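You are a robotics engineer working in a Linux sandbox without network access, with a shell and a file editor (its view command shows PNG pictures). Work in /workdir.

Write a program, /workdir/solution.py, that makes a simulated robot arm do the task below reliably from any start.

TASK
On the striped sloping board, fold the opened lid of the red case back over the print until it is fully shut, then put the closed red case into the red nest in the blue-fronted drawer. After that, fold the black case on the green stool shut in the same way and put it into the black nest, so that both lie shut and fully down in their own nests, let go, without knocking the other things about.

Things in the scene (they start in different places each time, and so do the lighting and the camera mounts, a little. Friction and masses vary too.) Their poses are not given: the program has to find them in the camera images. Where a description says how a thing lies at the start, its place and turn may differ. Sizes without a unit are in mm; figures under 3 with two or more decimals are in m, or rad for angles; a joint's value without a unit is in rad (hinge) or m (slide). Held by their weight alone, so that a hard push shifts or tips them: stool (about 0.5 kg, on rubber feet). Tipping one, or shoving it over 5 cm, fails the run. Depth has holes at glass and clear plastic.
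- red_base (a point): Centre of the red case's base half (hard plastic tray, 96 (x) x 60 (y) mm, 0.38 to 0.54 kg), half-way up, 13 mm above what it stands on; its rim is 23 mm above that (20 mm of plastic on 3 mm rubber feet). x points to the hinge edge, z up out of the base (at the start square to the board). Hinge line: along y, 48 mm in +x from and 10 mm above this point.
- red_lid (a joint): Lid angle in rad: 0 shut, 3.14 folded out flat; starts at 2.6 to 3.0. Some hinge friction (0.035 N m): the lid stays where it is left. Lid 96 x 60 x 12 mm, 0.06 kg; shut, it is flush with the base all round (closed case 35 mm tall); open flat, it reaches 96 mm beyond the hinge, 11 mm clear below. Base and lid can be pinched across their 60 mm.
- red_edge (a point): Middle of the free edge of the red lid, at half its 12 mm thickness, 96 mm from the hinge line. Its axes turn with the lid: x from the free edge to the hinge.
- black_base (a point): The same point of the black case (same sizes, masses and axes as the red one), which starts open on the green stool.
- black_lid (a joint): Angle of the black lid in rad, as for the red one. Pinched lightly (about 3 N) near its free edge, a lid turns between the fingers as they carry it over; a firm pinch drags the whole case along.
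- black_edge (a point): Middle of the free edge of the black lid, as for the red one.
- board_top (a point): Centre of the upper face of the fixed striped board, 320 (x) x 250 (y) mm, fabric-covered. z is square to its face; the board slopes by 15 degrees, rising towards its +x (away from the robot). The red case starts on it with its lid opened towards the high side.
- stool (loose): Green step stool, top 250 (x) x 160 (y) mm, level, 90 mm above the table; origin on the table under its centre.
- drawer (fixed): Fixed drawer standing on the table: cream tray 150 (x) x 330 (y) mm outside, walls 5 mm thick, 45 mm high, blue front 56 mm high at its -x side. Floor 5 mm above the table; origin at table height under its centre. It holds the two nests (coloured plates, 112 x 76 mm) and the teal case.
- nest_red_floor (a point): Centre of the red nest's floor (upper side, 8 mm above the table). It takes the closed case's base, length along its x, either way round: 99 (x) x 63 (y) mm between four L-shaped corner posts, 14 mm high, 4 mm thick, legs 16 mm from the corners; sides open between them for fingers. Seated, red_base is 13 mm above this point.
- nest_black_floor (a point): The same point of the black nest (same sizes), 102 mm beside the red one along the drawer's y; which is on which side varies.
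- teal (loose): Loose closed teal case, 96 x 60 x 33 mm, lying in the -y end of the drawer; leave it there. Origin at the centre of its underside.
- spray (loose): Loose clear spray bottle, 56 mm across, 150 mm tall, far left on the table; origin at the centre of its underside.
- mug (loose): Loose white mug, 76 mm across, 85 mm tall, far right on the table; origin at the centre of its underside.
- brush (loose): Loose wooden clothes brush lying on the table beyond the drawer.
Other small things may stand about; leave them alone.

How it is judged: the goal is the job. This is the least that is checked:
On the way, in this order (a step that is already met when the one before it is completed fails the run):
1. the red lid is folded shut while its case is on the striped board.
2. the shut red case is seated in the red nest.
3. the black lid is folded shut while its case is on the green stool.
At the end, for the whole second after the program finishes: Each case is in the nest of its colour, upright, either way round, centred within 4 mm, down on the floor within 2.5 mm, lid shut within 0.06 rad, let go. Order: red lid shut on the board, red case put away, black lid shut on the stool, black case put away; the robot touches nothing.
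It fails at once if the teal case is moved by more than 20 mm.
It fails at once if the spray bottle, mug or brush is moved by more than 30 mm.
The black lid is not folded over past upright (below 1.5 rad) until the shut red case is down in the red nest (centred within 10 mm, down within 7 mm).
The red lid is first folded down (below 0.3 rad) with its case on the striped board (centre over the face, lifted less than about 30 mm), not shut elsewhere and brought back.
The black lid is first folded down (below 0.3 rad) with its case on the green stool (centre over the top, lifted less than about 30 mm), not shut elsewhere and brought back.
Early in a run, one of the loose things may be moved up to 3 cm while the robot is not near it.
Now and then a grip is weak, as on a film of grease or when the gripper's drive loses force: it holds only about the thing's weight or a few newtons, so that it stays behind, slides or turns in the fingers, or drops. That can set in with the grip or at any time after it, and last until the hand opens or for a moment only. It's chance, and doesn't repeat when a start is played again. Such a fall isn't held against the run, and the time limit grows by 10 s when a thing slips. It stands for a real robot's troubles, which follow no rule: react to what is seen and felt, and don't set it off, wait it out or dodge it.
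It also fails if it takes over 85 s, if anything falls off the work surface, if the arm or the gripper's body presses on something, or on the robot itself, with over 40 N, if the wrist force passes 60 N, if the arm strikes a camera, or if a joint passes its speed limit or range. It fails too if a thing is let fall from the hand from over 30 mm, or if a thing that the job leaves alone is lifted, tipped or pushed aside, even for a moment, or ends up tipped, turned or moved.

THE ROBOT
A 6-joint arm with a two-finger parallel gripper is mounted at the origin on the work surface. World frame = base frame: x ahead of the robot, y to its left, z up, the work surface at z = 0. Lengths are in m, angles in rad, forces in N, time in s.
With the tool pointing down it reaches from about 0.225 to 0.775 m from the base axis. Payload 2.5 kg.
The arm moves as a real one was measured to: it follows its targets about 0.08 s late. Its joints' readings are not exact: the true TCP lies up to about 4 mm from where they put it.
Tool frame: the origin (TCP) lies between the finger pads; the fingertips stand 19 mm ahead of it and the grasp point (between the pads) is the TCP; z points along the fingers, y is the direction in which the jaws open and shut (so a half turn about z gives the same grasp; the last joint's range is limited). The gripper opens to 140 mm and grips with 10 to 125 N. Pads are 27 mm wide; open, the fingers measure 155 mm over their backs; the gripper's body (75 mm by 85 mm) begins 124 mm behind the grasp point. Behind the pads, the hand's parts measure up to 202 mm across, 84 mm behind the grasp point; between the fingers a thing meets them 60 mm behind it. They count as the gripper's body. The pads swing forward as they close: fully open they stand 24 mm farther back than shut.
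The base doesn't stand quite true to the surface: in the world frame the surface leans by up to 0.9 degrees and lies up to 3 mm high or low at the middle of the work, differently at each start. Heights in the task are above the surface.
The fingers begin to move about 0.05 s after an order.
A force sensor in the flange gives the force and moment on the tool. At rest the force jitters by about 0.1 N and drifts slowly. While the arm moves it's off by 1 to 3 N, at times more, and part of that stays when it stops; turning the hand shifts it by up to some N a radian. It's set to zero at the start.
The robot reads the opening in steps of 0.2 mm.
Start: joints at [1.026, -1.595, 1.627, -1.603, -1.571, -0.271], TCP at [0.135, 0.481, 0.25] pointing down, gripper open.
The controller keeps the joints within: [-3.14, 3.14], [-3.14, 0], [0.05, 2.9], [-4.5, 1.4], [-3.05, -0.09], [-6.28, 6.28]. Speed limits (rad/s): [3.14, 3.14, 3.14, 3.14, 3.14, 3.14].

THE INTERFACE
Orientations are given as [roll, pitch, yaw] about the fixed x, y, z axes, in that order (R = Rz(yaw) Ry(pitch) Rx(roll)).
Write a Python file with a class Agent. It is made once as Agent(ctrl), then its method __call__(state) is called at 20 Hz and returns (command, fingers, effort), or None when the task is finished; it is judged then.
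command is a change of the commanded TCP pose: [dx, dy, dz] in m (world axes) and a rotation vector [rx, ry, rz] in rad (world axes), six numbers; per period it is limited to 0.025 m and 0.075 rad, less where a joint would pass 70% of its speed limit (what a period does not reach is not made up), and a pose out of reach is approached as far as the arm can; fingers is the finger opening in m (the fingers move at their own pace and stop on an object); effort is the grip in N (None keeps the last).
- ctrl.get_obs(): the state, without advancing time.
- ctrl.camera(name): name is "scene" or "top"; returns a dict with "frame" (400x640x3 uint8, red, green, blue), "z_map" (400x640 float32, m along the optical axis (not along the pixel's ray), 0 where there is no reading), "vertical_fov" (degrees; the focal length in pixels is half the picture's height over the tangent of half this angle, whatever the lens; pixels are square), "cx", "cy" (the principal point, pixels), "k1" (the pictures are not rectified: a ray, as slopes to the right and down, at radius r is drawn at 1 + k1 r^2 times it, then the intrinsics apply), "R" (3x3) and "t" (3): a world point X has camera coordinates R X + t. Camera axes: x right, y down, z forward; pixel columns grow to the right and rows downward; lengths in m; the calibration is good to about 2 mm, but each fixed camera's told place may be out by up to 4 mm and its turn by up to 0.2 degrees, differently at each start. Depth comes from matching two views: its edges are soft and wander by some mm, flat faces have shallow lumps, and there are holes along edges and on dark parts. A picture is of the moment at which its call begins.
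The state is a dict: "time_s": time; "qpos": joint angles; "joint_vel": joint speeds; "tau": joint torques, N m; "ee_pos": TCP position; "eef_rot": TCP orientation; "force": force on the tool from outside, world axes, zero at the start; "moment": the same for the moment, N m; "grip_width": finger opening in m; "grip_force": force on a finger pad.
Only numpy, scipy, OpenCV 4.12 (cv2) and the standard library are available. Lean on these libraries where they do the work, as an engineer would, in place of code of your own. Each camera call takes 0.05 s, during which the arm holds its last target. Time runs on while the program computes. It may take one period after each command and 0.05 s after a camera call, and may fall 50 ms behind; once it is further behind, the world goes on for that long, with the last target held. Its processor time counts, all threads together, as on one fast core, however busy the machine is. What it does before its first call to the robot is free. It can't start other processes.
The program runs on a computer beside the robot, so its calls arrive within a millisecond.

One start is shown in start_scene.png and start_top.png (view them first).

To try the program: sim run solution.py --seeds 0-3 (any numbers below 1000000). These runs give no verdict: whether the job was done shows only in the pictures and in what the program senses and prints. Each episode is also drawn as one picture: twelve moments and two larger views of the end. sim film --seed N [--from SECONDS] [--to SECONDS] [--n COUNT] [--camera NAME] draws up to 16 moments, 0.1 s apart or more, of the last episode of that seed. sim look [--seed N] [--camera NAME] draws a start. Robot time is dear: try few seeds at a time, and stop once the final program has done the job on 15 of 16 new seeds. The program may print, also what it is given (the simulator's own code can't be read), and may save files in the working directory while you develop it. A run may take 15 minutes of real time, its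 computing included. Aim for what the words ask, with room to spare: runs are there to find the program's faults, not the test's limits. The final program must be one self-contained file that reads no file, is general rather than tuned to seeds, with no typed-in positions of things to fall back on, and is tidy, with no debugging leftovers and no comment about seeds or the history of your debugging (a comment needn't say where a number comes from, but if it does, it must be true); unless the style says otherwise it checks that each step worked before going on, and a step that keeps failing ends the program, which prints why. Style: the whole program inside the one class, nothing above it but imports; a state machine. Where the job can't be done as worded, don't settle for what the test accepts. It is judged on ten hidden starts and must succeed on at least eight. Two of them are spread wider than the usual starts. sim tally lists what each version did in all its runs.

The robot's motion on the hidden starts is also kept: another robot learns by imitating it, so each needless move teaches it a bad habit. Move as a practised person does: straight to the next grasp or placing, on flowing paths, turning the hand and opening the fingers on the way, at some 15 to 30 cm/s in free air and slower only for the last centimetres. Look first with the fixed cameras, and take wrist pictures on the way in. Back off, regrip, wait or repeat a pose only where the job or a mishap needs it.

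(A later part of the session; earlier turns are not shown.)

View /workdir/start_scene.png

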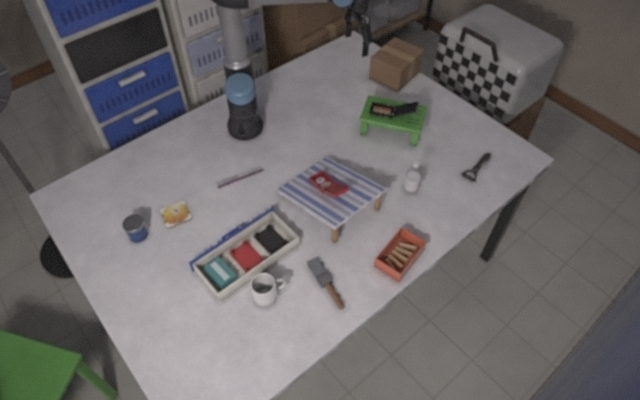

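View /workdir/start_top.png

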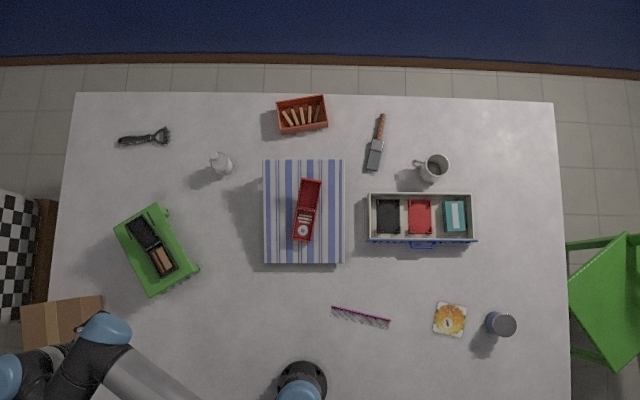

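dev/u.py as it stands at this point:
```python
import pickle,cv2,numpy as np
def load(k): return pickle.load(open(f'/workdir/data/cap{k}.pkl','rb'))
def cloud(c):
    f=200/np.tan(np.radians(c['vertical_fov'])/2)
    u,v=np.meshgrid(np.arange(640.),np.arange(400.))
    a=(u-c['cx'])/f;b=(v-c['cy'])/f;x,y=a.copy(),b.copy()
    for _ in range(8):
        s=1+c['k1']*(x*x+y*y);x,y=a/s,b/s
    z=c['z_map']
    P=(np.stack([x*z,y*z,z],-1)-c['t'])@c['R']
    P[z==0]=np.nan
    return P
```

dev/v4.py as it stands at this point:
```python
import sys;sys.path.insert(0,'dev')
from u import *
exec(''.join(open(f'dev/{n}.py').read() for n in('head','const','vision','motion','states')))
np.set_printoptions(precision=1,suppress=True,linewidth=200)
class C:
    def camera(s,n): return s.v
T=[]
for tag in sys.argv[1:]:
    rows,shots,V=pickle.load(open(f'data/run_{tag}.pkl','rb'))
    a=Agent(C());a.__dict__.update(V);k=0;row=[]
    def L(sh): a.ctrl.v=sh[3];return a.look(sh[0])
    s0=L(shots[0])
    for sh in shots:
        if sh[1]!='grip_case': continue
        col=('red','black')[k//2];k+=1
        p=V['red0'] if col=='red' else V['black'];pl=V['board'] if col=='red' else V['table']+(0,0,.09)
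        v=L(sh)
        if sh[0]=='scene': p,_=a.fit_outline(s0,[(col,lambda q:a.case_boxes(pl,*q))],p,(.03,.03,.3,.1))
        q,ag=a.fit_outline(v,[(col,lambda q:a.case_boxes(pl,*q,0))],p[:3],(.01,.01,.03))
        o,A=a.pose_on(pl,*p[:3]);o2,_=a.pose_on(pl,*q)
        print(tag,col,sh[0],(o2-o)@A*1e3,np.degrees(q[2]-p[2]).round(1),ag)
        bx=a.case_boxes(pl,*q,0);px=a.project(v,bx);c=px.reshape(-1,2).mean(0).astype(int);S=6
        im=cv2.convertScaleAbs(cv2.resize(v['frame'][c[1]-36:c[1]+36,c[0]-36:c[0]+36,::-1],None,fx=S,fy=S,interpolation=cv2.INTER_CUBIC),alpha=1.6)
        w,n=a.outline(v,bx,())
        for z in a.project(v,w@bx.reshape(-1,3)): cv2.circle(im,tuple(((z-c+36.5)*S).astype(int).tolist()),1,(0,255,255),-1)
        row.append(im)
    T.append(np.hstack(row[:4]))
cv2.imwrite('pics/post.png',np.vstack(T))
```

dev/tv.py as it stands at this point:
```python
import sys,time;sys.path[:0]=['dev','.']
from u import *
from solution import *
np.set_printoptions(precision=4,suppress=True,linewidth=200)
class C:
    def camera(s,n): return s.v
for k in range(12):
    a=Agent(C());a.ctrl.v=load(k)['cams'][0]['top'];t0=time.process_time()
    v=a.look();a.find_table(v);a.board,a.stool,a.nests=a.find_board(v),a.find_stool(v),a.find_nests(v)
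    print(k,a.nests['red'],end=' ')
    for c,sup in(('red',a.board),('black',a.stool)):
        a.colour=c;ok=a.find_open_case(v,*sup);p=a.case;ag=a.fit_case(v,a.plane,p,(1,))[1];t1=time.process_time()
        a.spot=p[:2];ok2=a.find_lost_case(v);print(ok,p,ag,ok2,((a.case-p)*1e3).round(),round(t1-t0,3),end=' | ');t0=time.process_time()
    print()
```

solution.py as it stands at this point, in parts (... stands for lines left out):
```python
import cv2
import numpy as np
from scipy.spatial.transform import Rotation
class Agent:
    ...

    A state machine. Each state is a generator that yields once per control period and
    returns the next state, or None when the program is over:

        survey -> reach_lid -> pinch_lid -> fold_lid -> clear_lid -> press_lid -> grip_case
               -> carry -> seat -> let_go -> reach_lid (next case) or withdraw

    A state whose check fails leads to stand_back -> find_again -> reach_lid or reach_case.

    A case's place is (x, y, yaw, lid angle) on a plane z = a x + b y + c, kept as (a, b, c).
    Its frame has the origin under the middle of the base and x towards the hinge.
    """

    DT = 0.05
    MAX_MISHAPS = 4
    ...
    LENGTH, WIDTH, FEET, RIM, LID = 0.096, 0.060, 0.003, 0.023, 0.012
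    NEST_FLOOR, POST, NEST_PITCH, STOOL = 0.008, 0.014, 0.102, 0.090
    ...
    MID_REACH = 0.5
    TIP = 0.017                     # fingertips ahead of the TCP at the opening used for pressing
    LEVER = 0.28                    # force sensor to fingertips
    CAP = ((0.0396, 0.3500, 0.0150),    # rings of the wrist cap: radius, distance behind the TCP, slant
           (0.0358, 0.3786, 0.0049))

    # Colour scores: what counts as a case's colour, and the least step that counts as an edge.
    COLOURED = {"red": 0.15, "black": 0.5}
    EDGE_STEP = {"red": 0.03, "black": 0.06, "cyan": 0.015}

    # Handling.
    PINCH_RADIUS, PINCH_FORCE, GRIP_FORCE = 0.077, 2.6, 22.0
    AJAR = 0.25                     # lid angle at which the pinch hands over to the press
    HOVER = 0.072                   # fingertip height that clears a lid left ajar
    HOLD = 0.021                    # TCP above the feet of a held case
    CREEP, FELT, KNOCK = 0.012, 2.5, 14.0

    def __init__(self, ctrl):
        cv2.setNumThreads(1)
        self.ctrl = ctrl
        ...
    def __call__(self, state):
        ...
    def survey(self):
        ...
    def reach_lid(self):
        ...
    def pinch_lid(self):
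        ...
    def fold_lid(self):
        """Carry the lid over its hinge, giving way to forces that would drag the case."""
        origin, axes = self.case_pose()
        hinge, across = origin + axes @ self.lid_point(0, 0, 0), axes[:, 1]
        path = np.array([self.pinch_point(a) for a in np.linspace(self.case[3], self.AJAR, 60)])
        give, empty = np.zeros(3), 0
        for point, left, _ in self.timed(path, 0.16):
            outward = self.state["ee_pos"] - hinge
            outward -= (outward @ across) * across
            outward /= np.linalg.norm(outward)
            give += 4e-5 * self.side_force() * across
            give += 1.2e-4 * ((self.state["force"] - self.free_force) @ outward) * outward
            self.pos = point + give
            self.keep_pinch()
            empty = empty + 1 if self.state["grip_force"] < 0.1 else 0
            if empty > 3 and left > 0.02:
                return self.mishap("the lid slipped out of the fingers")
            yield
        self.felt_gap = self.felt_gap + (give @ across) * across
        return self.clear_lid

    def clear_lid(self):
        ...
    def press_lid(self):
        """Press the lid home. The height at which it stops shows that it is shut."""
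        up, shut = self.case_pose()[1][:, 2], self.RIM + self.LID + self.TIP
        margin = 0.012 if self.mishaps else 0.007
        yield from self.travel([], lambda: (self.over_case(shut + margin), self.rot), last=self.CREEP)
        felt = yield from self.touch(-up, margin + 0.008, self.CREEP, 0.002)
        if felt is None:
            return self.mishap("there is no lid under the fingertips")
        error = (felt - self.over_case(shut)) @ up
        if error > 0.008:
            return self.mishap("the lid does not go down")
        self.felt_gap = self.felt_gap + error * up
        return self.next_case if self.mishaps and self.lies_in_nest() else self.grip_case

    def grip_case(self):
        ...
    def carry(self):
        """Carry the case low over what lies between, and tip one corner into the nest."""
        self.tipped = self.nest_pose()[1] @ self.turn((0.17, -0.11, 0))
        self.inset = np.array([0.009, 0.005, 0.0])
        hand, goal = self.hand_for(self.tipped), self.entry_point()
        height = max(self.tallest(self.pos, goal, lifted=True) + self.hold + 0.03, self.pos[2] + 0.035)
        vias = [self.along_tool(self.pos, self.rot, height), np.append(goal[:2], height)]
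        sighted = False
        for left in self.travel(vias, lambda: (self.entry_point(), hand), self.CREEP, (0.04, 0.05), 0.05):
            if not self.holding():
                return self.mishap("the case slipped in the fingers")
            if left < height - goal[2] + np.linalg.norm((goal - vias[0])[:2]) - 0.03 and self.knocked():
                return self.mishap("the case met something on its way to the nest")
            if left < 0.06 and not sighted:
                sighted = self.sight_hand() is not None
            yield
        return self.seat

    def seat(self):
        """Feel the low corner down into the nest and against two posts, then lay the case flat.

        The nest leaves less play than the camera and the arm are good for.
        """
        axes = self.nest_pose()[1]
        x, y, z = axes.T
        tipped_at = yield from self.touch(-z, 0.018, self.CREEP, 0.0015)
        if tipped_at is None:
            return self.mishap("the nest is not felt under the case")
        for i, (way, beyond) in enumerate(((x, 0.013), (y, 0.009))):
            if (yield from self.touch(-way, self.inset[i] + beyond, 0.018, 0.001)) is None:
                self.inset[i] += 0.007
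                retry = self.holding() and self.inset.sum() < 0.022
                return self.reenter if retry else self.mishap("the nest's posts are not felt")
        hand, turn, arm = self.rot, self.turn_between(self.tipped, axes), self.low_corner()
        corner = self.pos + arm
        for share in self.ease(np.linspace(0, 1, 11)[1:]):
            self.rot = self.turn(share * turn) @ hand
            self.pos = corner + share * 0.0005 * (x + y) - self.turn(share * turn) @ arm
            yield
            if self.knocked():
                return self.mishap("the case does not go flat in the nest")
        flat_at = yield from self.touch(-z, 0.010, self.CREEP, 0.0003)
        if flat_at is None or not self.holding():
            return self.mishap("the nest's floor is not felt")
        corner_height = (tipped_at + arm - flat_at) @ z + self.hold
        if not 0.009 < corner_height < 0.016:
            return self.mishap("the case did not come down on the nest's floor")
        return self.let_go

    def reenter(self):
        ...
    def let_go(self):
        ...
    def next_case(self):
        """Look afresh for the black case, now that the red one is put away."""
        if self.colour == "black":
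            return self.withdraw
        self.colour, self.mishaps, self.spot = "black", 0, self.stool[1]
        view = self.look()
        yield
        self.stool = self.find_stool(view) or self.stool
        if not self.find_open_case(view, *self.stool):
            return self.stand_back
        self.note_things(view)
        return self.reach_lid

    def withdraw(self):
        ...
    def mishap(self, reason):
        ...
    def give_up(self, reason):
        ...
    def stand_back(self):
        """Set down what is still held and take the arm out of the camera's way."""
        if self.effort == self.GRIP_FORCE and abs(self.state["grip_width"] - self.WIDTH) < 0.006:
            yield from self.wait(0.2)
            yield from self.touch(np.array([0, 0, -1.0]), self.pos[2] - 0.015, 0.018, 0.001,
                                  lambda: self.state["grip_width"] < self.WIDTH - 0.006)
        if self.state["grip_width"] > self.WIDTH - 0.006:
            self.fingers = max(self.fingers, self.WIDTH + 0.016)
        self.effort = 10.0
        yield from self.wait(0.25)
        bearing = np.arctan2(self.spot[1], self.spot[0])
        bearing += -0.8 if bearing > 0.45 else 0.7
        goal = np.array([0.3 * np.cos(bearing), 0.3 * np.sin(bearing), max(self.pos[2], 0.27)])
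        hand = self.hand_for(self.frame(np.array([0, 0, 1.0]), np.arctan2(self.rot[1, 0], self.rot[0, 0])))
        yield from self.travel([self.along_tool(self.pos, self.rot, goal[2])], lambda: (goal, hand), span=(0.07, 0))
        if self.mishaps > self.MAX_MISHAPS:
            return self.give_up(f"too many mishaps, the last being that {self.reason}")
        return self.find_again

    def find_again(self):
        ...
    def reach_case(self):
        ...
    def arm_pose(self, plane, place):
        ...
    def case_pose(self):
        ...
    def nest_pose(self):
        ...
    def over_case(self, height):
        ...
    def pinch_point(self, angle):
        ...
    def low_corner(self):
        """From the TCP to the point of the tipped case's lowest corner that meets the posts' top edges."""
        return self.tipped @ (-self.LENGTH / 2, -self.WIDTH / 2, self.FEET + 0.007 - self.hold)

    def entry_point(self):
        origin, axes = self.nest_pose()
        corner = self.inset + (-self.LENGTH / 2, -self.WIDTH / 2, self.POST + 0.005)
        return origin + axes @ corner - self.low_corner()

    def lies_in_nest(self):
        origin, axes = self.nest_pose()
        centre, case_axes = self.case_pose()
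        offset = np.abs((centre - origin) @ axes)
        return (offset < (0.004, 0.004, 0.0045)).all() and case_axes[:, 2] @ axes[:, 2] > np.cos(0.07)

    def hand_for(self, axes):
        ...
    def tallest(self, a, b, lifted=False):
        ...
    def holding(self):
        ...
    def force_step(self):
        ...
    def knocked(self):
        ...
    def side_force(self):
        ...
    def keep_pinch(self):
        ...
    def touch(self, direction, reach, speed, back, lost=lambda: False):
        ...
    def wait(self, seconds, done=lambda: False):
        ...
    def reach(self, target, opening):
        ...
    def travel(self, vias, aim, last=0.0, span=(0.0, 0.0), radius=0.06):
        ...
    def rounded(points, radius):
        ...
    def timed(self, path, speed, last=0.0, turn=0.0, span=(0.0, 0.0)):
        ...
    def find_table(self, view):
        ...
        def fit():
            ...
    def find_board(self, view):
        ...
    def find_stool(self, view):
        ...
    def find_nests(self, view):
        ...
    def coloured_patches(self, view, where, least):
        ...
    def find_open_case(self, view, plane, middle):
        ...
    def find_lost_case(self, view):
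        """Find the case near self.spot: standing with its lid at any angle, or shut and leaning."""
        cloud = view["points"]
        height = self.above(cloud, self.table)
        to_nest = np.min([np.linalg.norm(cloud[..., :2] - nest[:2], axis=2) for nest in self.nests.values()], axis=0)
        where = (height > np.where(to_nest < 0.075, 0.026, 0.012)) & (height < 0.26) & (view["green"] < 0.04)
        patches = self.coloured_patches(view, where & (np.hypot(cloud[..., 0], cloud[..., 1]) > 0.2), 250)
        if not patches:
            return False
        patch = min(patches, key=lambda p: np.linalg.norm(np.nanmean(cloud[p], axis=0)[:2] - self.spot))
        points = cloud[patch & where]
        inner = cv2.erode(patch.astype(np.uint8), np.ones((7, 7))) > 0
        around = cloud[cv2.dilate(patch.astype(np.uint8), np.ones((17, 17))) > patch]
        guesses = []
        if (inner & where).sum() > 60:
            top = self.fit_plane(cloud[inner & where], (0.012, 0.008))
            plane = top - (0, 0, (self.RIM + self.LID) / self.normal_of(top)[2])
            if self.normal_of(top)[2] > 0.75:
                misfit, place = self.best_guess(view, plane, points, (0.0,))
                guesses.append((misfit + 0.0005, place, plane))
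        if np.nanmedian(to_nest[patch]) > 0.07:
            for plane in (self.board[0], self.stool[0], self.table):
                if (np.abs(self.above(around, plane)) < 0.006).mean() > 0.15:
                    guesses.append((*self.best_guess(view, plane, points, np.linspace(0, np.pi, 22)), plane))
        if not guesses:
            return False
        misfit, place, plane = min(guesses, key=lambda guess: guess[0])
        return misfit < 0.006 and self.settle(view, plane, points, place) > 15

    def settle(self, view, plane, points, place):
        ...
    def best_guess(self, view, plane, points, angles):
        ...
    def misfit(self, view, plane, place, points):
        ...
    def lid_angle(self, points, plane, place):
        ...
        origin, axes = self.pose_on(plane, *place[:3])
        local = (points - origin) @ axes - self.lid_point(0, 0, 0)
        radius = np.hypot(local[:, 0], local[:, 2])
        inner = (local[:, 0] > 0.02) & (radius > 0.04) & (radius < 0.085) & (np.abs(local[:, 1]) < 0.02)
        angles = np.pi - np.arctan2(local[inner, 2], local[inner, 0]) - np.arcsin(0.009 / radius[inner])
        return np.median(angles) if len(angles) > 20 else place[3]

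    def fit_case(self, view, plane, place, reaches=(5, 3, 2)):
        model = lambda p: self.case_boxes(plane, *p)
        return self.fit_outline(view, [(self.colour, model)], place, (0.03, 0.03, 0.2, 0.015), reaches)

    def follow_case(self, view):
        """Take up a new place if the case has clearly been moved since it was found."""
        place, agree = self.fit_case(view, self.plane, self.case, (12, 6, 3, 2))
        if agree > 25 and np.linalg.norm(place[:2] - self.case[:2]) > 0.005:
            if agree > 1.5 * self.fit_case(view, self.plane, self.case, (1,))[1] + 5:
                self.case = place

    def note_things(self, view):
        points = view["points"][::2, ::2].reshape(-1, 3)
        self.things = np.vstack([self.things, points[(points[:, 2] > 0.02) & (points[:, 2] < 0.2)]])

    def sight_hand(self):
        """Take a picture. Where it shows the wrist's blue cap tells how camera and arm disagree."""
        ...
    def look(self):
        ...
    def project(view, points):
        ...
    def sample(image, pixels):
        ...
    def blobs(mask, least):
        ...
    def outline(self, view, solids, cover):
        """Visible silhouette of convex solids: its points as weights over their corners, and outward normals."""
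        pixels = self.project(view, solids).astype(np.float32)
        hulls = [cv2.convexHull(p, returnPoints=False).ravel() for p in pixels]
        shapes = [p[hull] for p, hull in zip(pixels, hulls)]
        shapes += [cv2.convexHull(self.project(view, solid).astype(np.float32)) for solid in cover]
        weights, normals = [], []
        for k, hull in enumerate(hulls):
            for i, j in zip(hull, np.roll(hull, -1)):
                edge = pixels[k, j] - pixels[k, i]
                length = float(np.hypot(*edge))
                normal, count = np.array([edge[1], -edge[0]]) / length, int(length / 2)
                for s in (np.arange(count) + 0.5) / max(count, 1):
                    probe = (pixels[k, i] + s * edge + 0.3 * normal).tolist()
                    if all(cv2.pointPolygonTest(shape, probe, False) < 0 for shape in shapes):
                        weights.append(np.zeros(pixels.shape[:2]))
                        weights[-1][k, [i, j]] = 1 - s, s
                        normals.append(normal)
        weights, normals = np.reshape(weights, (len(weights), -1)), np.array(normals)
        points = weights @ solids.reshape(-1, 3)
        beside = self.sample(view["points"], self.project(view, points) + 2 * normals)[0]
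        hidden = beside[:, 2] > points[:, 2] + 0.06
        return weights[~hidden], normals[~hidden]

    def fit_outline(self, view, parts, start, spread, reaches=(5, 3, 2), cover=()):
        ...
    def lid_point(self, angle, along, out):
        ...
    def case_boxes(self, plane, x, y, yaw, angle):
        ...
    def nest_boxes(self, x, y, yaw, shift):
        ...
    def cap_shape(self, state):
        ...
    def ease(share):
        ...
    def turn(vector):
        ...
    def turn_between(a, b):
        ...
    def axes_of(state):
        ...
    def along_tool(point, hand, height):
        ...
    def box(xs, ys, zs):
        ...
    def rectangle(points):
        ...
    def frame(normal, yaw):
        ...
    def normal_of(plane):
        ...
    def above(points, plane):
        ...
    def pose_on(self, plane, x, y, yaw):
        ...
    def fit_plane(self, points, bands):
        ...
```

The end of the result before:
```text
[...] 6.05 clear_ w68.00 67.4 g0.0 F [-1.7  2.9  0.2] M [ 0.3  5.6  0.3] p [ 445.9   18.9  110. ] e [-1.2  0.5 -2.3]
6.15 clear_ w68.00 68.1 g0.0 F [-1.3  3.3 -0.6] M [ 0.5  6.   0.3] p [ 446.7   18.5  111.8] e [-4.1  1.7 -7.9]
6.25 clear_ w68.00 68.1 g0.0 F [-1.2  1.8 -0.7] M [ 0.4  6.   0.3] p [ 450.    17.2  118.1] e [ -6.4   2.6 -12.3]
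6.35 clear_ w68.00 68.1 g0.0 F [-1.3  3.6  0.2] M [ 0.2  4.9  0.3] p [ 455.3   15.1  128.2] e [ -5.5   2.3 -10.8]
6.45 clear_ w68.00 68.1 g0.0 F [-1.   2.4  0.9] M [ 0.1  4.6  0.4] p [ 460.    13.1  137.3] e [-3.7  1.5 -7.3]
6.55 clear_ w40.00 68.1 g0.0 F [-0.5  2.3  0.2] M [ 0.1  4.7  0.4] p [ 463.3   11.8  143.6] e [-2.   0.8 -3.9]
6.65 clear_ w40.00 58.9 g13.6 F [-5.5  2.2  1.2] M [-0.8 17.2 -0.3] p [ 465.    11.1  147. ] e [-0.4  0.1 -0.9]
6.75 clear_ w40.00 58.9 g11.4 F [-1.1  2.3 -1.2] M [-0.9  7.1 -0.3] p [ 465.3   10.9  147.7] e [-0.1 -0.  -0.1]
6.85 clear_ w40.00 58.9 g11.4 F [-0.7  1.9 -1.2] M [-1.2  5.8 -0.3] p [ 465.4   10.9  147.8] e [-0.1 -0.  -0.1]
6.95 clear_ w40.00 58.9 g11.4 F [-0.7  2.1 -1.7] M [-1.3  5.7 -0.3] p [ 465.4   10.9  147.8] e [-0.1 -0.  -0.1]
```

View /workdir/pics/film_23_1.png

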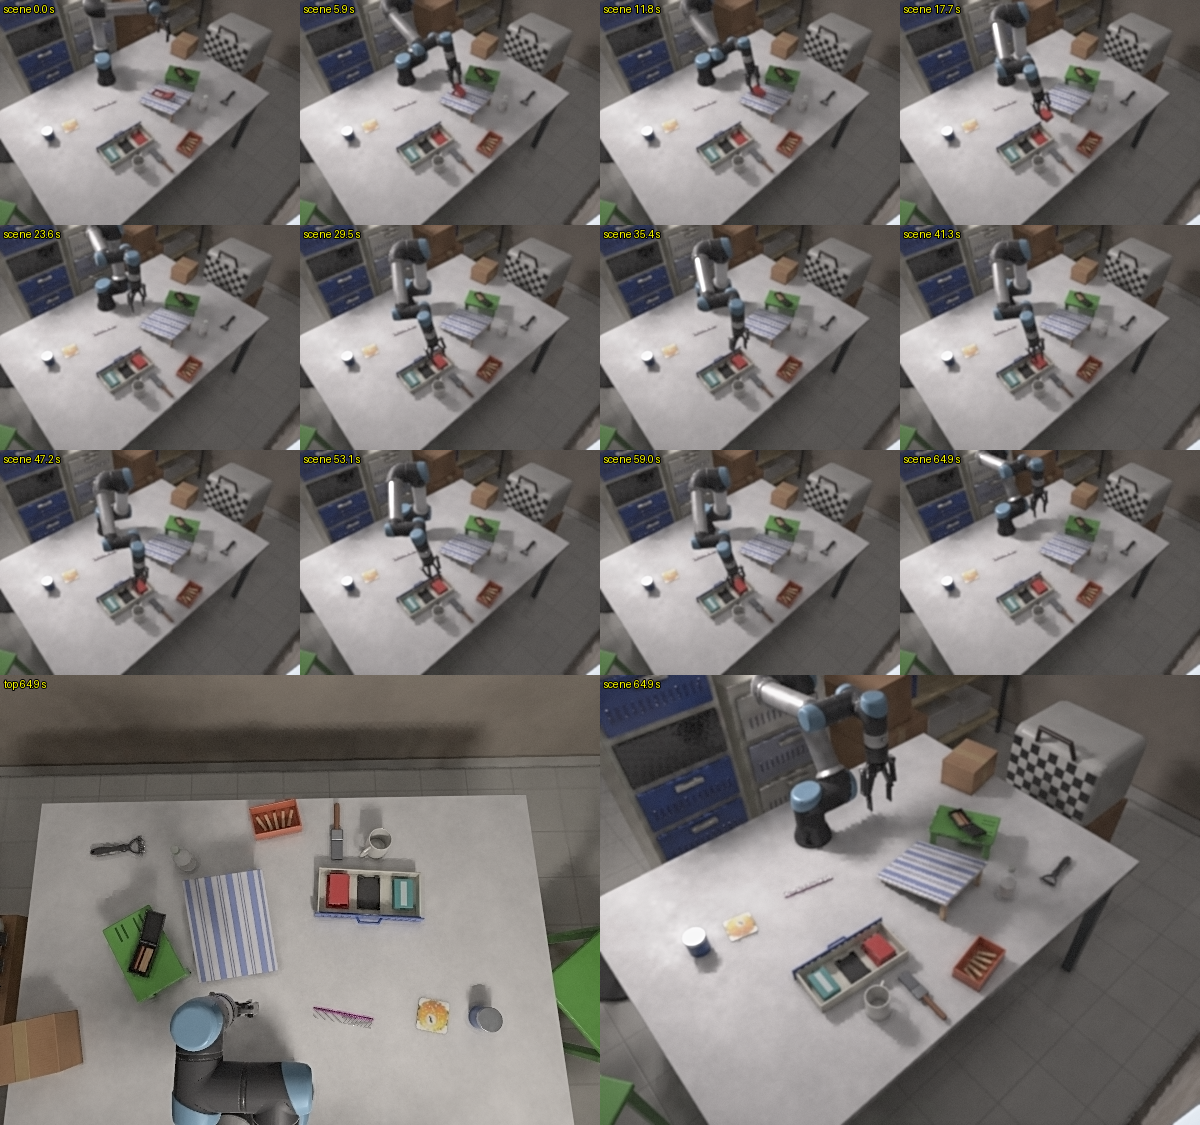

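```bash
cd /workdir; cat > dev/fold2d.py <<'E'
import numpy as np,cv2,itertools
from scipy.optimize import brentq
def lp(a,al,o): return np.array([-al*np.cos(a)+o*np.sin(a),al*np.sin(a)+o*np.cos(a)])
def sim(a0,r,up,s,end,mu=1.2,N=3,err=(0,0),k=.12,ex=0):
    H=lambda a:lp(a,r,6)+(0,up-15)+s*(lp(a,1,0)-lp(a0,1,0))+err
    A=np.linspace(a0,end,120);th=a0;give=np.zeros(2);R=[];T=[]
    for a,b in zip(A,A[1:]):
        h=H(a)+give;v=H(b)-H(a)
        pad=np.array([h+(-13.5,0),h+(13.5,0),h+(13.5,60),h+(-13.5,60)],'f4')
        lid=np.array([lp(th,0,0),lp(th,96,0),lp(th,96,12),lp(th,0,12)],'f4')
        ar,P=cv2.intersectConvexConvex(pad,lid)
        if ar<3: return th,9,9,9
        P=P[:,0].astype(float);o=h+(0,15);o/=np.hypot(*o)
        g=o*k*(R[-1] if R else 0)*.27;give+=g;v=v+g
        def f(w):
            d=v-w*np.c_[P[:,1],-P[:,0]];return 2*mu*N/len(P)*d/np.sqrt((d**2).sum(1)+.06**2)[:,None]
        def tq(w):
            F=f(w);return -(P[:,1]*F[:,0]-P[:,0]*F[:,1]).sum()-35*np.tanh(w/1e-4)+28*np.cos(th)
        # closing is counter-clockwise here
        def f(w):
            d=v-w*np.c_[-P[:,1],P[:,0]];return 2*mu*N/len(P)*d/np.sqrt((d**2).sum(1)+.06**2)[:,None]
        def tq(w):
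            F=f(w);return (P[:,0]*F[:,1]-P[:,1]*F[:,0]).sum()-35*np.tanh(w/1e-4)+28*np.cos(th)
        w=brentq(tq,-1,1);F=f(w).sum(0);R.append(-F@o);T.append(F[0]);th=max(th-w,0)
    return th,np.max(np.abs(R)),np.max(np.abs(T)),(H(end)+give)
if __name__=='__main__':
  np.set_printoptions(precision=2,suppress=True)
  for r,up,s,end in [(77,3,0,.25),(80,4,0,0),(77,4,5,0)]+[(r,u,s,.1) for r in(78,84,88) for u in (2,6) for s in (0,5,10)]:
    out=[sim(a0,r,up,s,end,err=e) for a0 in(2.65,2.95) for e in((0,0),(3,3),(-3,-3),(3,-3),(-3,3))]
    print(r,up,s,end,'th',np.array([o[0] for o in out]),'rad',np.round([o[1] for o in out],1).max(),'Fx',np.round(np.mean([o[2] for o in out]),1),out[0][3])
E
python3 dev/fold2d.py
```

```text
77 3 0 0.25 th [0.64 0.64 0.62 0.64 0.62 0.67 0.7  0.64 0.7  0.64] rad 6.7 Fx 4.8 [-77.73  23.45]
80 4 0 0 th [0.35 0.35 0.35 0.35 0.35 0.4  0.4  0.37 0.4  0.38] rad 6.7 Fx 5.8 [-85.8    5.33]
77 4 5 0 th [0.29 0.29 0.27 0.29 0.27 0.31 0.33 0.28 0.33 0.28] rad 6.6 Fx 6.0 [-93.02   0.7 ]
78 2 0 0.1 th [0.49 0.49 0.48 0.49 0.48 0.53 0.55 0.5  0.55 0.5 ] rad 6.7 Fx 5.5 [-82.63  11.3 ]
78 2 5 0.1 th [0.36 0.35 0.34 0.36 0.34 0.37 0.39 0.35 0.39 0.34] rad 6.4 Fx 5.5 [-91.93   6.38]
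78 2 10 0.1 th [0.22 0.22 0.21 0.22 0.2  0.22 0.24 0.19 0.25 0.18] rad 5.6 Fx 4.1 [-98.68  -0.17]
78 6 0 0.1 th [0.49 0.5  0.48 0.49 0.48 0.53 0.56 0.5  0.55 0.51] rad 6.8 Fx 5.4 [-82.49  15.67]
78 6 5 0.1 th [0.36 0.35 0.34 0.35 0.34 0.37 0.39 0.34 0.39 0.35] rad 6.4 Fx 5.5 [-91.8  10.6]
78 6 10 0.1 th [0.22 0.21 0.2  0.22 0.2  0.21 0.24 0.18 0.24 0.2 ] rad 5.5 Fx 4.2 [-98.7    3.97]
84 2 0 0.1 th [0.33 0.26 0.33 0.28 0.33 0.36 0.3  0.36 0.32 0.36] rad 6.2 Fx 4.7 [-87.19  10.17]
84 2 5 0.1 th [0.18 0.09 0.19 0.1  0.19 0.2  0.1  0.21 0.12 0.21] rad 4.8 Fx 2.4 [-94.01   4.18]
84 2 10 0.1 th [0.02 0.   0.06 0.   0.06 0.04 0.   0.06 0.   0.06] rad 3.9 Fx 2.4 [-99.59  -2.28]
84 6 0 0.1 th [0.29 0.28 0.33 0.26 0.33 0.35 0.33 0.36 0.3  0.37] rad 6.3 Fx 4.7 [-86.76  12.21]
84 6 5 0.1 th [0.12 0.12 0.19 0.08 0.19 0.19 0.14 0.21 0.1  0.21] rad 4.1 Fx 2.2 [-93.02   5.47]
84 6 10 0.1 th [0.   0.02 0.06 0.   0.06 0.05 0.03 0.06 0.   0.07] rad 3.6 Fx 2.2 [-99.04  -0.64]
88 2 0 0.1 th [0.11 0.11 0.14 0.12 0.15 0.14 0.12 0.24 0.14 0.16] rad 4.1 Fx 1.8 [-87.54   3.54]
88 2 5 0.1 th [0.   0.01 0.   0.   0.02 0.   0.02 0.   0.   0.02] rad 3.0 Fx 2.8 [-93.86  -2.45]
88 2 10 0.1 th [0 0 0 0 0 0 0 0 0 0] rad 6.1 Fx 5.5 [-100.32   -8.07]
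88 6 0 0.1 th [0.13 0.16 0.14 0.1  0.2  0.14 0.18 0.16 0.12 0.23] rad 3.9 Fx 1.9 [-87.91   8.51]
88 6 5 0.1 th [0.03 0.06 0.   0.   0.07 0.03 0.07 0.   0.   0.09] rad 2.8 Fx 2.2 [-94.62   2.43]
88 6 10 0.1 th [0 0 0 0 0 0 0 0 0 0] rad 6.9 Fx 5.5 [-101.18   -3.26]
```

```bash
cd /workdir; cat > dev/f2.py <<'E'
from fold2d import *
for r,up,s,N in itertools.product((84,87,90),(0,4),(0,3,6),(3,)):
    out=[sim(a0,r,up,s,.25,err=e,mu=mu,N=N) for mu in(.6,1.2) for a0 in(2.65,2.95) for e in((0,0),(5,4),(-5,-4),(5,-4),(-5,4))]
    th=np.array([o[0] for o in out]);fx=np.array([o[2] for o in out])
    print(r,up,s,N,'th %.2f %.2f %.2f'%(th.min(),np.median(th),th.max()),'lost',(fx==9).sum(),'Fx %.1f %.1f'%(fx[10:].mean(),fx[fx<9].max()),np.round(out[10][3]))
E
python3 dev/f2.py
```

```text
84 0 0 3 th 0.39 0.48 0.52 lost 0 Fx 4.1 5.1 [-83.  20.]
84 0 3 3 th 0.28 0.40 0.43 lost 0 Fx 3.3 4.8 [-88.  17.]
84 0 6 3 th 0.20 0.31 0.35 lost 0 Fx 1.7 2.3 [-92.  14.]
84 4 0 3 th 0.39 0.48 0.52 lost 0 Fx 4.0 5.1 [-83.  22.]
84 4 3 3 th 0.30 0.39 0.43 lost 0 Fx 3.1 4.7 [-87.  18.]
84 4 6 3 th 0.20 0.30 0.35 lost 0 Fx 1.6 2.2 [-91.  15.]
87 0 0 3 th 0.29 0.38 0.44 lost 0 Fx 2.6 4.2 [-84.  15.]
87 0 3 3 th 0.20 0.29 0.36 lost 0 Fx 1.7 2.1 [-88.  12.]
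87 0 6 3 th 0.12 0.19 0.27 lost 0 Fx 2.4 3.2 [-92.   9.]
87 4 0 3 th 0.30 0.38 0.44 lost 0 Fx 2.5 4.0 [-84.  19.]
87 4 3 3 th 0.20 0.28 0.36 lost 0 Fx 1.6 2.0 [-88.  16.]
87 4 6 3 th 0.12 0.21 0.26 lost 0 Fx 2.2 3.1 [-92.  13.]
90 0 0 3 th 0.20 0.26 0.35 lost 0 Fx 1.7 2.3 [-85.  13.]
90 0 3 3 th 0.12 0.17 0.26 lost 0 Fx 2.5 3.1 [-89.  10.]
90 0 6 3 th 0.06 0.11 0.19 lost 0 Fx 4.4 5.3 [-93.   7.]
90 4 0 3 th 0.22 0.27 0.35 lost 0 Fx 1.7 2.2 [-85.  17.]
90 4 3 3 th 0.14 0.20 0.26 lost 0 Fx 2.3 2.9 [-90.  14.]
90 4 6 3 th 0.08 0.14 0.20 lost 0 Fx 4.2 6.3 [-94.  11.]
```

```bash
cd /workdir; python3 - <<'E'
s=open('solution.py').read()
s=s.replace('''        path = np.array([self.pinch_point(a) for a in np.linspace(self.case[3], self.AJAR, 60)])
''','''        angles = np.linspace(self.case[3], self.AJAR, 60)
        spokes = np.c_[-np.cos(angles), 0 * angles, np.sin(angles)] @ axes.T
        path = np.array([self.pinch_point(a) for a in angles]) + self.LEAD * (spokes - spokes[0])
''')
s=s.replace("0.077, 2.6, 22.0\n","0.085, 2.6, 22.0\n    LEAD = 0.005                    # the hand's arc is this much wider than the lid's, for the pads' slip\n")
s=s.replace("HOVER = 0.072 ","HOVER = 0.068 ")
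s=s.replace("(0.17, -0.11, 0)","(0.2, -0.13, 0)").replace("self.touch(-z, 0.018, self.CREEP, 0.0015)","self.touch(-z, 0.018, 0.016, 0.004)")
s=s.replace("self.FEET + 0.007 - self.hold","self.FEET + 0.006 - self.hold").replace("self.POST + 0.005)","self.POST + 0.003)").replace("0.009 < corner_height < 0.016","0.003 < corner_height < 0.012")
s=s.replace("flat_at = yield from self.touch(-z, 0.010,","flat_at = yield from self.touch(-z, 0.012,")
open('solution.py','w').write(s)
E
cat > dev/v5.py <<'E'
import sys,time;sys.path[:0]=['dev','.']
from u import *
from solution import *
np.set_printoptions(precision=3,suppress=True,linewidth=200)
class C:
    def camera(s,n): return s.v
T=[]
for tag in sys.argv[1:]:
    rows,shots,V=pickle.load(open(f'data/run_{tag}.pkl','rb'));a=Agent(C());a.__dict__.update(V)
    for n,ph,st,c,col,case,plane in shots:
        if ph!='find_again': continue
        a.ctrl.v=c;v=a.look();a.colour=col
        a.spot=[r for r in rows if r[0]['time_s']<st['time_s'] and r[1] not in('stand_back','find_again')][-1][0]['ee_pos'][:2]
        ok=a.find_lost_case(v)
        if not hasattr(a,'case'): print('none');continue
        print(tag,round(st['time_s'],1),ok,a.case,a.plane[:2],'h',a.above(a.pose_on(a.plane,*a.case[:3])[0],a.table).round(4),a.nests[col])
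        bx=a.case_boxes(a.plane,*a.case);c0=a.project(v,bx).reshape(-1,2).mean(0).astype(int);S=4;sl=np.s_[c0[1]-40:c0[1]+40,c0[0]-40:c0[0]+40]
        im=cv2.convertScaleAbs(cv2.resize(v['frame'][sl][...,::-1],None,fx=S,fy=S,interpolation=cv2.INTER_CUBIC),alpha=1.6)
        w,n=a.outline(v,bx,())
        for z in a.project(v,w@bx.reshape(-1,3)): cv2.circle(im,tuple(((z-c0+40.5)*S).astype(int).tolist()),1,(0,255,255),-1)
        h=np.nan_to_num(v['points'][sl][...,2]-bx[0,:,2].min()+.02)
        T+=[im,cv2.resize(cv2.applyColorMap((h/.09*255).clip(0,255).astype('u1'),cv2.COLORMAP_TURBO),None,fx=S,fy=S,interpolation=0)]
while len(T)%6: T.append(T[0]*0)
cv2.imwrite('pics/lost.png',np.vstack([np.hstack(T[i:i+6]) for i in range(0,len(T),6)]))
E
python3 dev/v5.py 88785 79034 16382 64019
cat > dev/v6.py <<'E'
import sys,time;sys.path[:0]=['dev','.']
from u import *
from solution import *
np.set_printoptions(precision=1,suppress=True,linewidth=200)
class C:
    def camera(s,n): return s.v
rng=np.random.default_rng(0)
for tag in sys.argv[1:]:
    rows,shots,V=pickle.load(open(f'data/run_{tag}.pkl','rb'));a=Agent(C());a.__dict__.update(V)
    for n,ph,st,c,col,case,plane in shots:
        if ph!='reach_lid' or case[3]<2: continue
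        a.ctrl.v=c;v=a.look();a.colour=col;a.plane=plane;E=[];t0=time.process_time()
        for k in range(12):
            d=rng.uniform(0,6.28);r=rng.uniform(.01,.03);a.case=case+(r*np.cos(d),r*np.sin(d),rng.uniform(-.1,.1),0);a.follow_case(v)
            E.append(np.linalg.norm(a.pinch_point(case[3])-(a.__setattr__('case',case) or a.pinch_point(case[3])))*1e3)
        print(tag,col,round(st['time_s'],1),a.fit_case(v,plane,case,(1,))[1],np.array(E),round((time.process_time()-t0)/12,3))
E
python3 dev/v6.py 88785 79034 16382 64019
```

View /workdir/pics/lost.png

```text
88785 9.1 True [ 0.436  0.056 -0.056  0.595] [ 0.266 -0.029] h 0.0642 [ 0.594 -0.231 -0.019]
88785 25.2 True [ 0.599 -0.225  6.264  0.002] [ 0.09  -0.066] h 0.0112 [ 0.594 -0.231 -0.019]
88785 33.4 True [ 0.599 -0.233  3.123  0.003] [ 0.055 -0.051] h 0.011 [ 0.594 -0.231 -0.019]
88785 45.4 True [ 0.61  -0.225  3.152 -0.002] [0.147 0.12 ] h 0.0151 [ 0.594 -0.231 -0.019]
79034 8.6 True [0.436 0.166 0.089 0.594] [0.248 0.042] h 0.0595 [ 0.606 -0.165 -0.057]
79034 24.8 True [ 0.612 -0.164  6.236  0.004] [0.152 0.109] h 0.0124 [ 0.606 -0.165 -0.057]
79034 37.9 True [ 0.614 -0.165  3.079  0.001] [0.096 0.094] h 0.0109 [ 0.606 -0.165 -0.057]
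79034 50.8 True [ 0.614 -0.162  3.081  0.001] [0.131 0.171] h 0.0117 [ 0.606 -0.165 -0.057]
16382 9.4 True [0.485 0.014 5.996 0.746] [ 0.272 -0.026] h 0.0596 [ 0.579 -0.264 -0.098]
16382 33.7 True [0.466 0.252 1.262 0.748] [0.006 0.01 ] h 0.09 [ 0.569 -0.366 -0.098]
64019 9.2 True [0.435 0.145 6.152 0.592] [0.283 0.006] h 0.0579 [ 0.47  -0.171 -0.037]
64019 25.6 True [ 0.475 -0.174  3.112  0.002] [ 0.135 -0.094] h 0.0122 [ 0.47  -0.171 -0.037]
64019 47.0 True [0.407 0.435 0.061 0.59 ] [0.015 0.002] h 0.09 [ 0.474 -0.069 -0.037]
88785 red 1.9 79 [26.  30.2  0.3  0.4  7.5  0.6  9.   0.4 13.7 24.5  0.5  0.4] 0.01
88785 red 2.5 62 [ 1.6  1.8 18.9 13.3  1.6  1.7 12.2 25.6 13.1 14.7  1.4  1.6] 0.009
79034 red 1.6 78 [ 0.2  0.2 18.  23.3  0.3 10.8  0.3  0.4  0.4  0.1  0.2 21.2] 0.009
79034 red 2.2 58 [26.  26.5  1.  25.9  1.2 18.7 22.2  1.   0.9  0.8 17.4  1.4] 0.009
16382 red 2.2 75 [28.6  0.1 16.9  0.4 15.1  0.1 30.   0.1 22.5 16.5  0.2 30.3] 0.009
16382 red 2.9 25 [21.1 35.1 29.5 35.2 13.4  7.9 22.3 16.  35.2 24.9  7.3  3.2] 0.008
16382 black 26.1 3 [11.7 33.5  7.6 18.4 18.3 27.7 27.1 16.2 29.1 28.9 27.7 21.2] 0.007
16382 black 26.7 19 [26.  17.  26.9 21.5 19.3 27.  31.1 29.7 12.4 13.6 10.8 17.5] 0.008
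64019 red 1.8 76 [13.9  0.4 21.5 23.2  0.3  0.4 26.9 11.8  0.6  0.4  0.5 31.5] 0.01
64019 red 2.4 58 [ 0.7  0.5 14.4 18.6  0.7  9.6  0.6  0.5  0.6  0.5  0.6  0.4] 0.009
64019 black 39.1 22 [22.3  1.3 14.8 17.6 28.7 15.5 23.2 20.9 28.9 28.2 20.7 31.9] 0.008
64019 black 39.7 20 [13.7 23.6  8.6 16.4 32.5 27.7 26.3 25.4 15.7 22.4 34.6 16.5] 0.007
```

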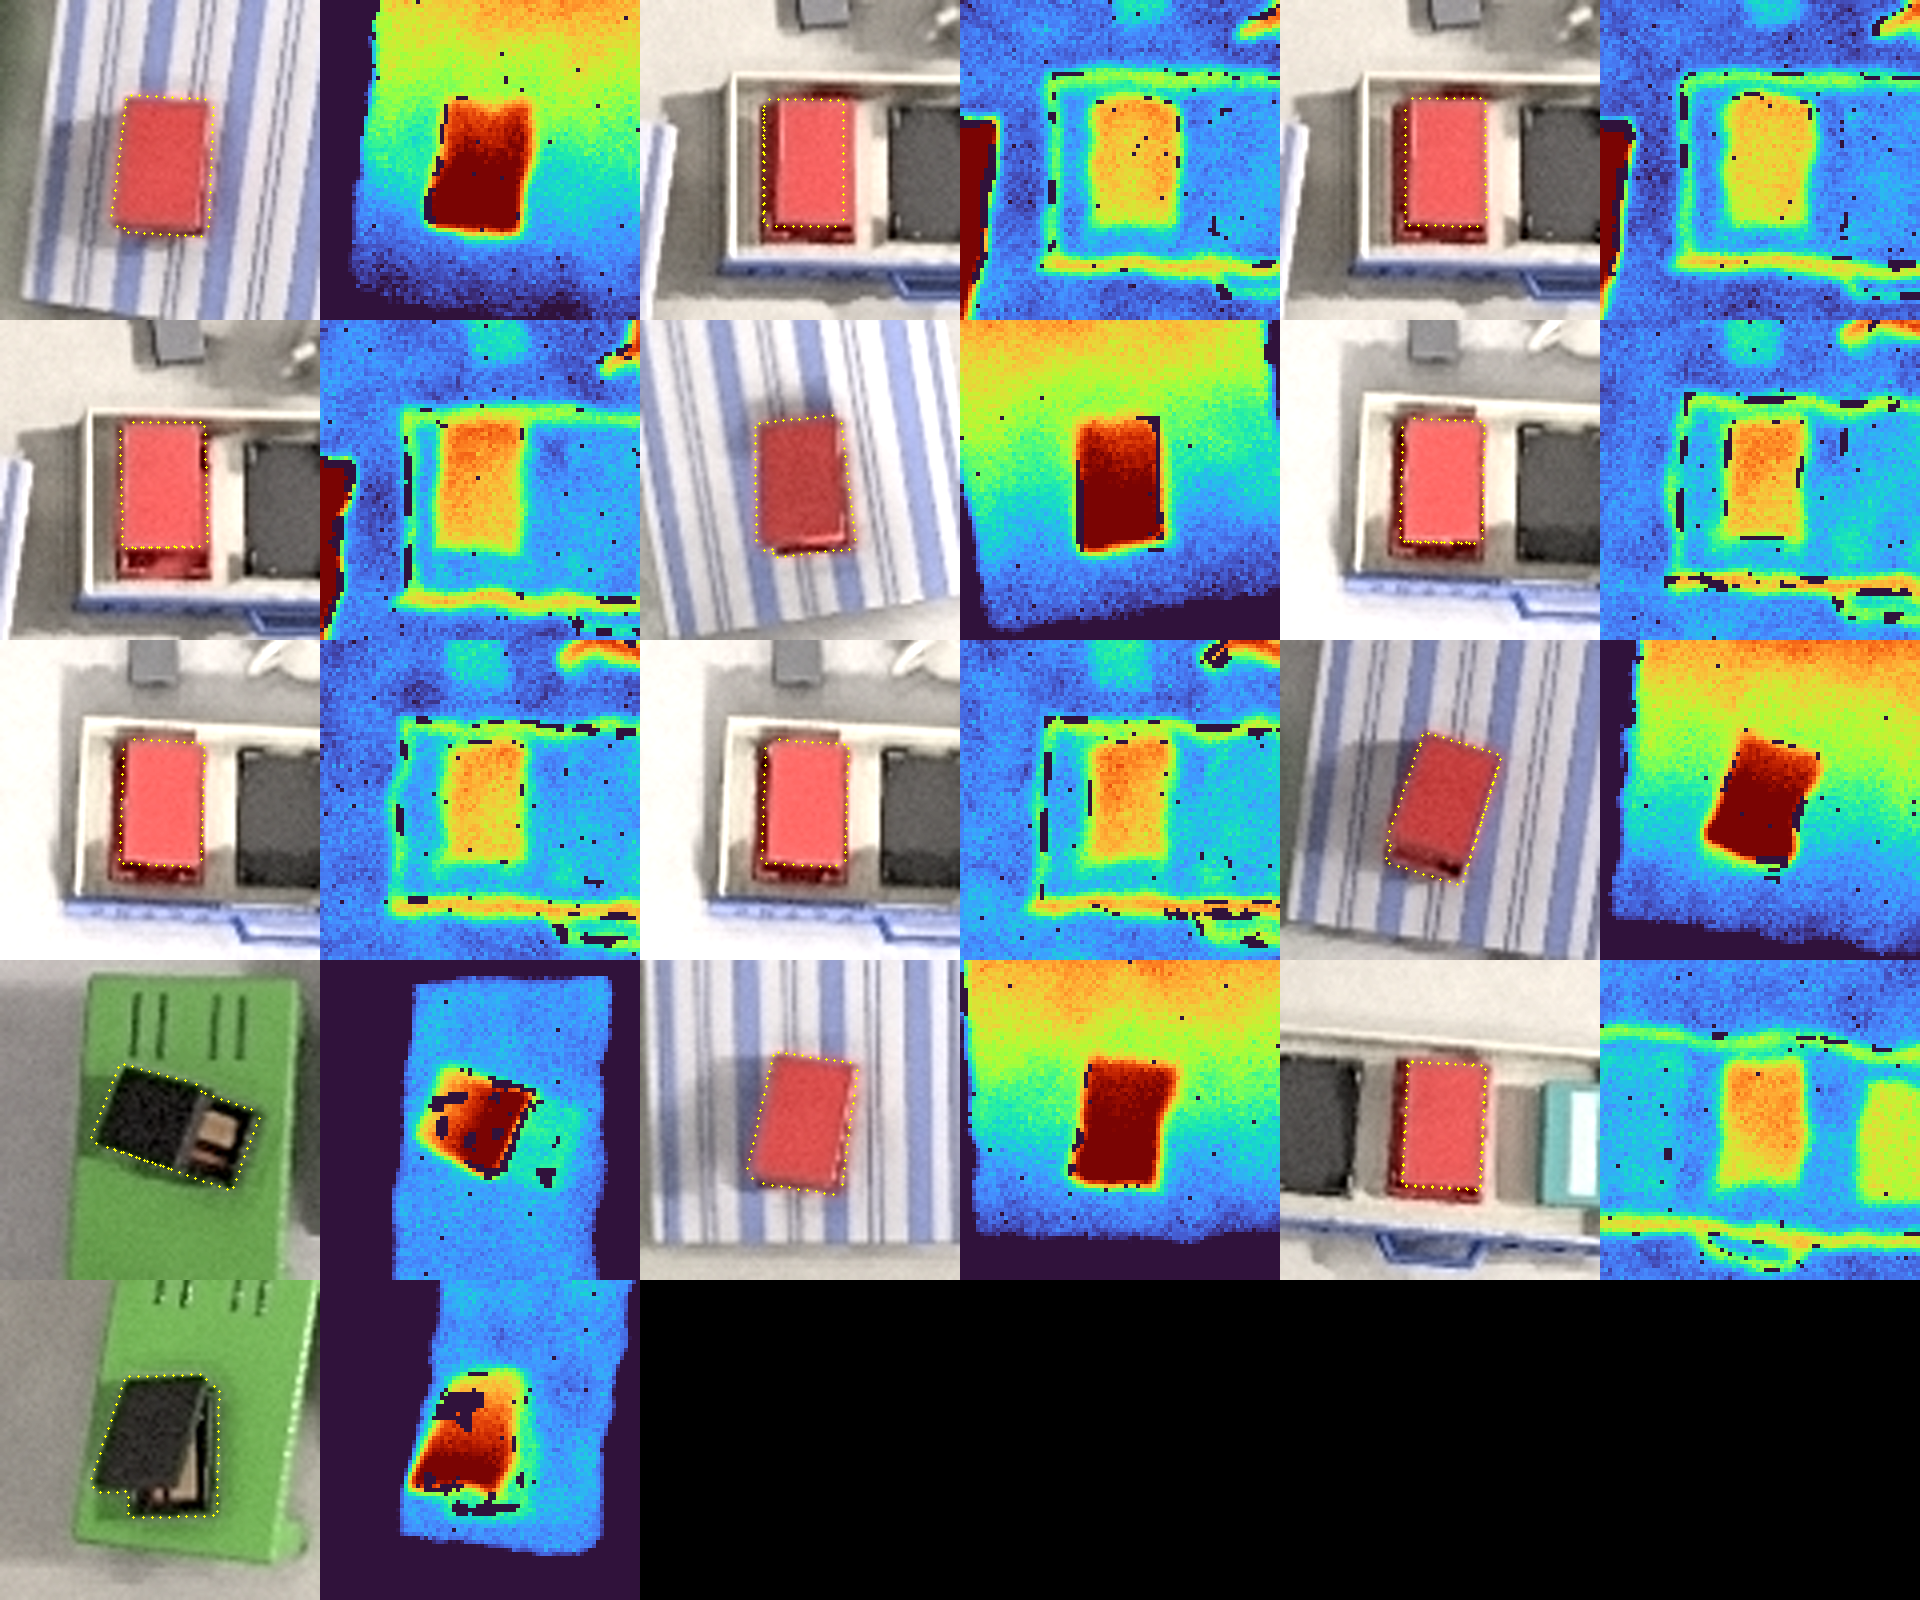

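```bash
cd /workdir; python3 - <<'E'
s=open('solution.py').read()
i=s.index("    def fit_case");j=s.index("    def note_things")
s=s[:i]+'''    def fit_case(self, view, plane, place, reaches):
        """Fit the case's outline, leaving out what of it lies against the nest of the same colour."""
        parts = [(self.colour, lambda p: self.case_boxes(plane, *p))]
        nest = self.nest_boxes(*self.nests[self.colour], 0).reshape(1, -1, 3)
        return self.fit_outline(view, parts, place, (0.01, 0.01, 0.1, 0.015), reaches, cover=nest)

    def follow_case(self, view):
        """Take up a new place if what is visible of the case shows that it has been moved."""
        boxes, span = self.case_boxes(self.plane, *self.case), 14
        pixels = self.project(view, boxes).round().astype(np.int32)
        u, v, width, height = cv2.boundingRect(pixels.reshape(-1, 2))
        shape = np.zeros((height, width), np.float32)
        for corners in pixels:
            cv2.fillConvexPoly(shape, cv2.convexHull(corners - np.int32((u, v))), 1)
        window = np.dstack(np.meshgrid(np.arange(-span, width + span) + u, np.arange(-span, height + span) + v))
        level = self.above(self.sample(view["points"], window), self.plane)
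        coloured = self.sample(view[self.colour], window) > self.COLOURED[self.colour]
        evidence = np.where(coloured, (level > 0) & (level < 0.13), -1.0 * (level < 0.01)).astype(np.float32)
        score = cv2.matchTemplate(evidence, shape, cv2.TM_CCORR)
        _, best, _, at = cv2.minMaxLoc(score)
        if best - score[span, span] < 40:
            return
        middle, *nudged = self.project(view, boxes.mean((0, 1)) + 0.01 * np.eye(3, k=-1))
        shift = 0.01 * np.linalg.solve((nudged - middle).T, np.subtract(at, span))
        place, agree = self.fit_case(view, self.plane, self.case + (*shift, 0, 0), (4, 2, 2))
        if agree > max(20, self.fit_case(view, self.plane, self.case, (1,))[1] + 5):
            self.case = place

'''+s[j:]
s=s.replace('''        return misfit < 0.006 and self.settle(view, plane, points, place) > 15
''','''        self.settle(view, plane, points, place)
        return misfit < 0.006
''')
s=s.replace('''                misfit, place = self.best_guess(view, plane, points, (0.0,))
                guesses.append((misfit + 0.0005, place, plane))
''','''                centre = points.mean(0) - 0.03 * self.normal_of(top)
                place = np.array([*centre[:2], self.rectangle(points)[1], 0.0])
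                guesses.append((self.misfit(view, plane, place, points) + 0.0005, place, plane))
''')
s=s.replace('''        weights, normals = np.reshape(weights, (len(weights), -1)), np.array(normals)
''','''        if not weights:
            return (), ()
        weights, normals = np.reshape(weights, (len(weights), -1)), np.array(normals)
''')
s=s.replace('''        offset = np.abs((centre - origin) @ axes)
        return (offset < (0.004, 0.004, 0.0045)).all() and case_axes[:, 2] @ axes[:, 2] > np.cos(0.07)''','''        offset = (centre - origin) @ axes
        return np.abs(offset[:2]).max() < 0.007 and offset[2] < 0.003 and case_axes[:, 2] @ axes[:, 2] > np.cos(0.06)''')
s=s.replace("if error > 0.008:","if error > margin + 0.001:")
open('solution.py','w').write(s)
E
python3 dev/v5.py 88785 79034 16382 64019;python3 dev/v6.py 88785 79034 16382 64019; sed -i "s/a.ctrl.v=load/a.ctrl.v=load/" dev/tv.py; python3 dev/tv.py | cut -c1-200 | head -4
```

```text
88785 9.1 True [ 0.436  0.056 -0.056  0.595] [ 0.266 -0.029] h 0.0642 [ 0.594 -0.231 -0.019]
88785 25.2 True [ 0.6   -0.235  3.128  0.   ] [ 0.09  -0.066] h 0.012 [ 0.594 -0.231 -0.019]
88785 33.4 True [ 0.599 -0.234  3.125  0.   ] [ 0.055 -0.051] h 0.0111 [ 0.594 -0.231 -0.019]
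88785 45.4 True [ 0.609 -0.224  3.118 -0.002] [0.147 0.12 ] h 0.0151 [ 0.594 -0.231 -0.019]
79034 8.6 True [0.436 0.166 0.087 0.594] [0.248 0.042] h 0.0594 [ 0.606 -0.165 -0.057]
79034 24.8 True [ 0.613 -0.165  3.094  0.   ] [0.152 0.109] h 0.0124 [ 0.606 -0.165 -0.057]
79034 37.9 True [ 0.613 -0.165  3.108  0.   ] [0.096 0.094] h 0.0108 [ 0.606 -0.165 -0.057]
79034 50.8 True [ 0.614 -0.16   3.075 -0.   ] [0.131 0.171] h 0.0121 [ 0.606 -0.165 -0.057]
16382 9.4 True [0.486 0.014 5.993 0.749] [ 0.272 -0.026] h 0.0597 [ 0.579 -0.264 -0.098]
16382 33.7 True [0.466 0.252 1.262 0.748] [0.006 0.01 ] h 0.09 [ 0.569 -0.366 -0.098]
64019 9.2 True [0.435 0.145 6.134 0.591] [0.283 0.006] h 0.0579 [ 0.47  -0.171 -0.037]
64019 25.6 True [ 0.477 -0.173 -0.012 -0.001] [ 0.135 -0.094] h 0.0123 [ 0.47  -0.171 -0.037]
64019 47.0 True [0.407 0.435 0.054 0.59 ] [0.015 0.002] h 0.09 [ 0.474 -0.069 -0.037]
88785 red 1.9 79 [0.5 0.4 0.3 0.4 7.5 0.3 0.5 0.4 0.5 0.4 0.5 0.5] 0.011
88785 red 2.5 62 [ 1.3  1.6  1.5 13.3  1.4  1.8  1.3 25.6 13.1  1.4  1.5  1.2] 0.009
79034 red 1.6 78 [ 0.3  0.2  0.4  0.1  0.2 10.8  0.3  0.4  0.4  0.2  0.1  0.2] 0.009
79034 red 2.2 58 [ 0.8  1.1  0.8  1.1  0.8  1.   1.5  1.1  1.3  1.3 17.4  0.9] 0.008
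16382 red 2.2 75 [0.3 0.3 0.2 0.3 0.3 0.4 0.4 0.4 0.1 0.1 0.  0.2] 0.009
16382 red 2.9 25 [ 3.8  3.5  2.5  2.4 13.4  7.9  2.8  2.6  2.2  2.2  7.3  2.4] 0.007
16382 black 26.1 3 [11.7 33.5  7.6 18.4 18.3 27.7 27.1 16.2 29.1 28.9 27.7 21.2] 0.002
16382 black 26.7 19 [26.  17.  26.9 21.5 19.3 27.  10.  29.7 12.4 13.6 10.8 17.5] 0.01
64019 red 1.8 76 [13.9  0.4  0.5  0.6  0.4  0.4  0.6  0.7  0.4  0.3  0.6  0.4] 0.01
64019 red 2.4 58 [0.5 0.3 1.  0.6 0.7 9.6 0.6 0.5 0.5 0.6 0.8 0.3] 0.009
64019 black 39.1 22 [22.3  1.3 14.8 17.6 28.7  7.7 23.2 20.9 28.9 28.2 20.7 31.9] 0.007
64019 black 39.7 19 [ 7.9 23.6  8.6 16.4 32.5 27.7 26.3  8.  15.7 22.4 34.6 11.9] 0.009
0 [ 0.5938 -0.2311 -0.0187] True [0.4367 0.0552 6.2347 2.9104] 74 True [ 0.  0. -2. -0.] 0.071 | True [0.465  0.3162 2.542  2.6541] 81 True [-0. -0.  0. -1.] 0.021 | 
1 [ 0.5196 -0.2834  0.0266] True [0.5515 0.1507 6.0079 2.6498] 74 True [-0. -0.  1.  1.] 0.073 | True [0.3826 0.4345 0.2311 2.6762] 66 True [ 0. -0. -1. -1.] 0.015 | 
2 [ 0.4698 -0.1707 -0.0371] True [0.4352 0.1427 6.1609 2.8987] 75 True [ 0. -0.  1. -1.] 0.059 | True [0.4071 0.4336 0.05   2.9328] 60 True [-0.  0. -1. -1.] 0.017 | 
3 [ 0.6059 -0.1648 -0.0571] True [0.4372 0.1663 0.0921 2.7669] 78 True [-0.  0. -1. -1.] 0.055 | True [0.3945 0.4255 5.9691 2.7898] 70 True [-0. -0. -0.  0.] 0.019 |
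```

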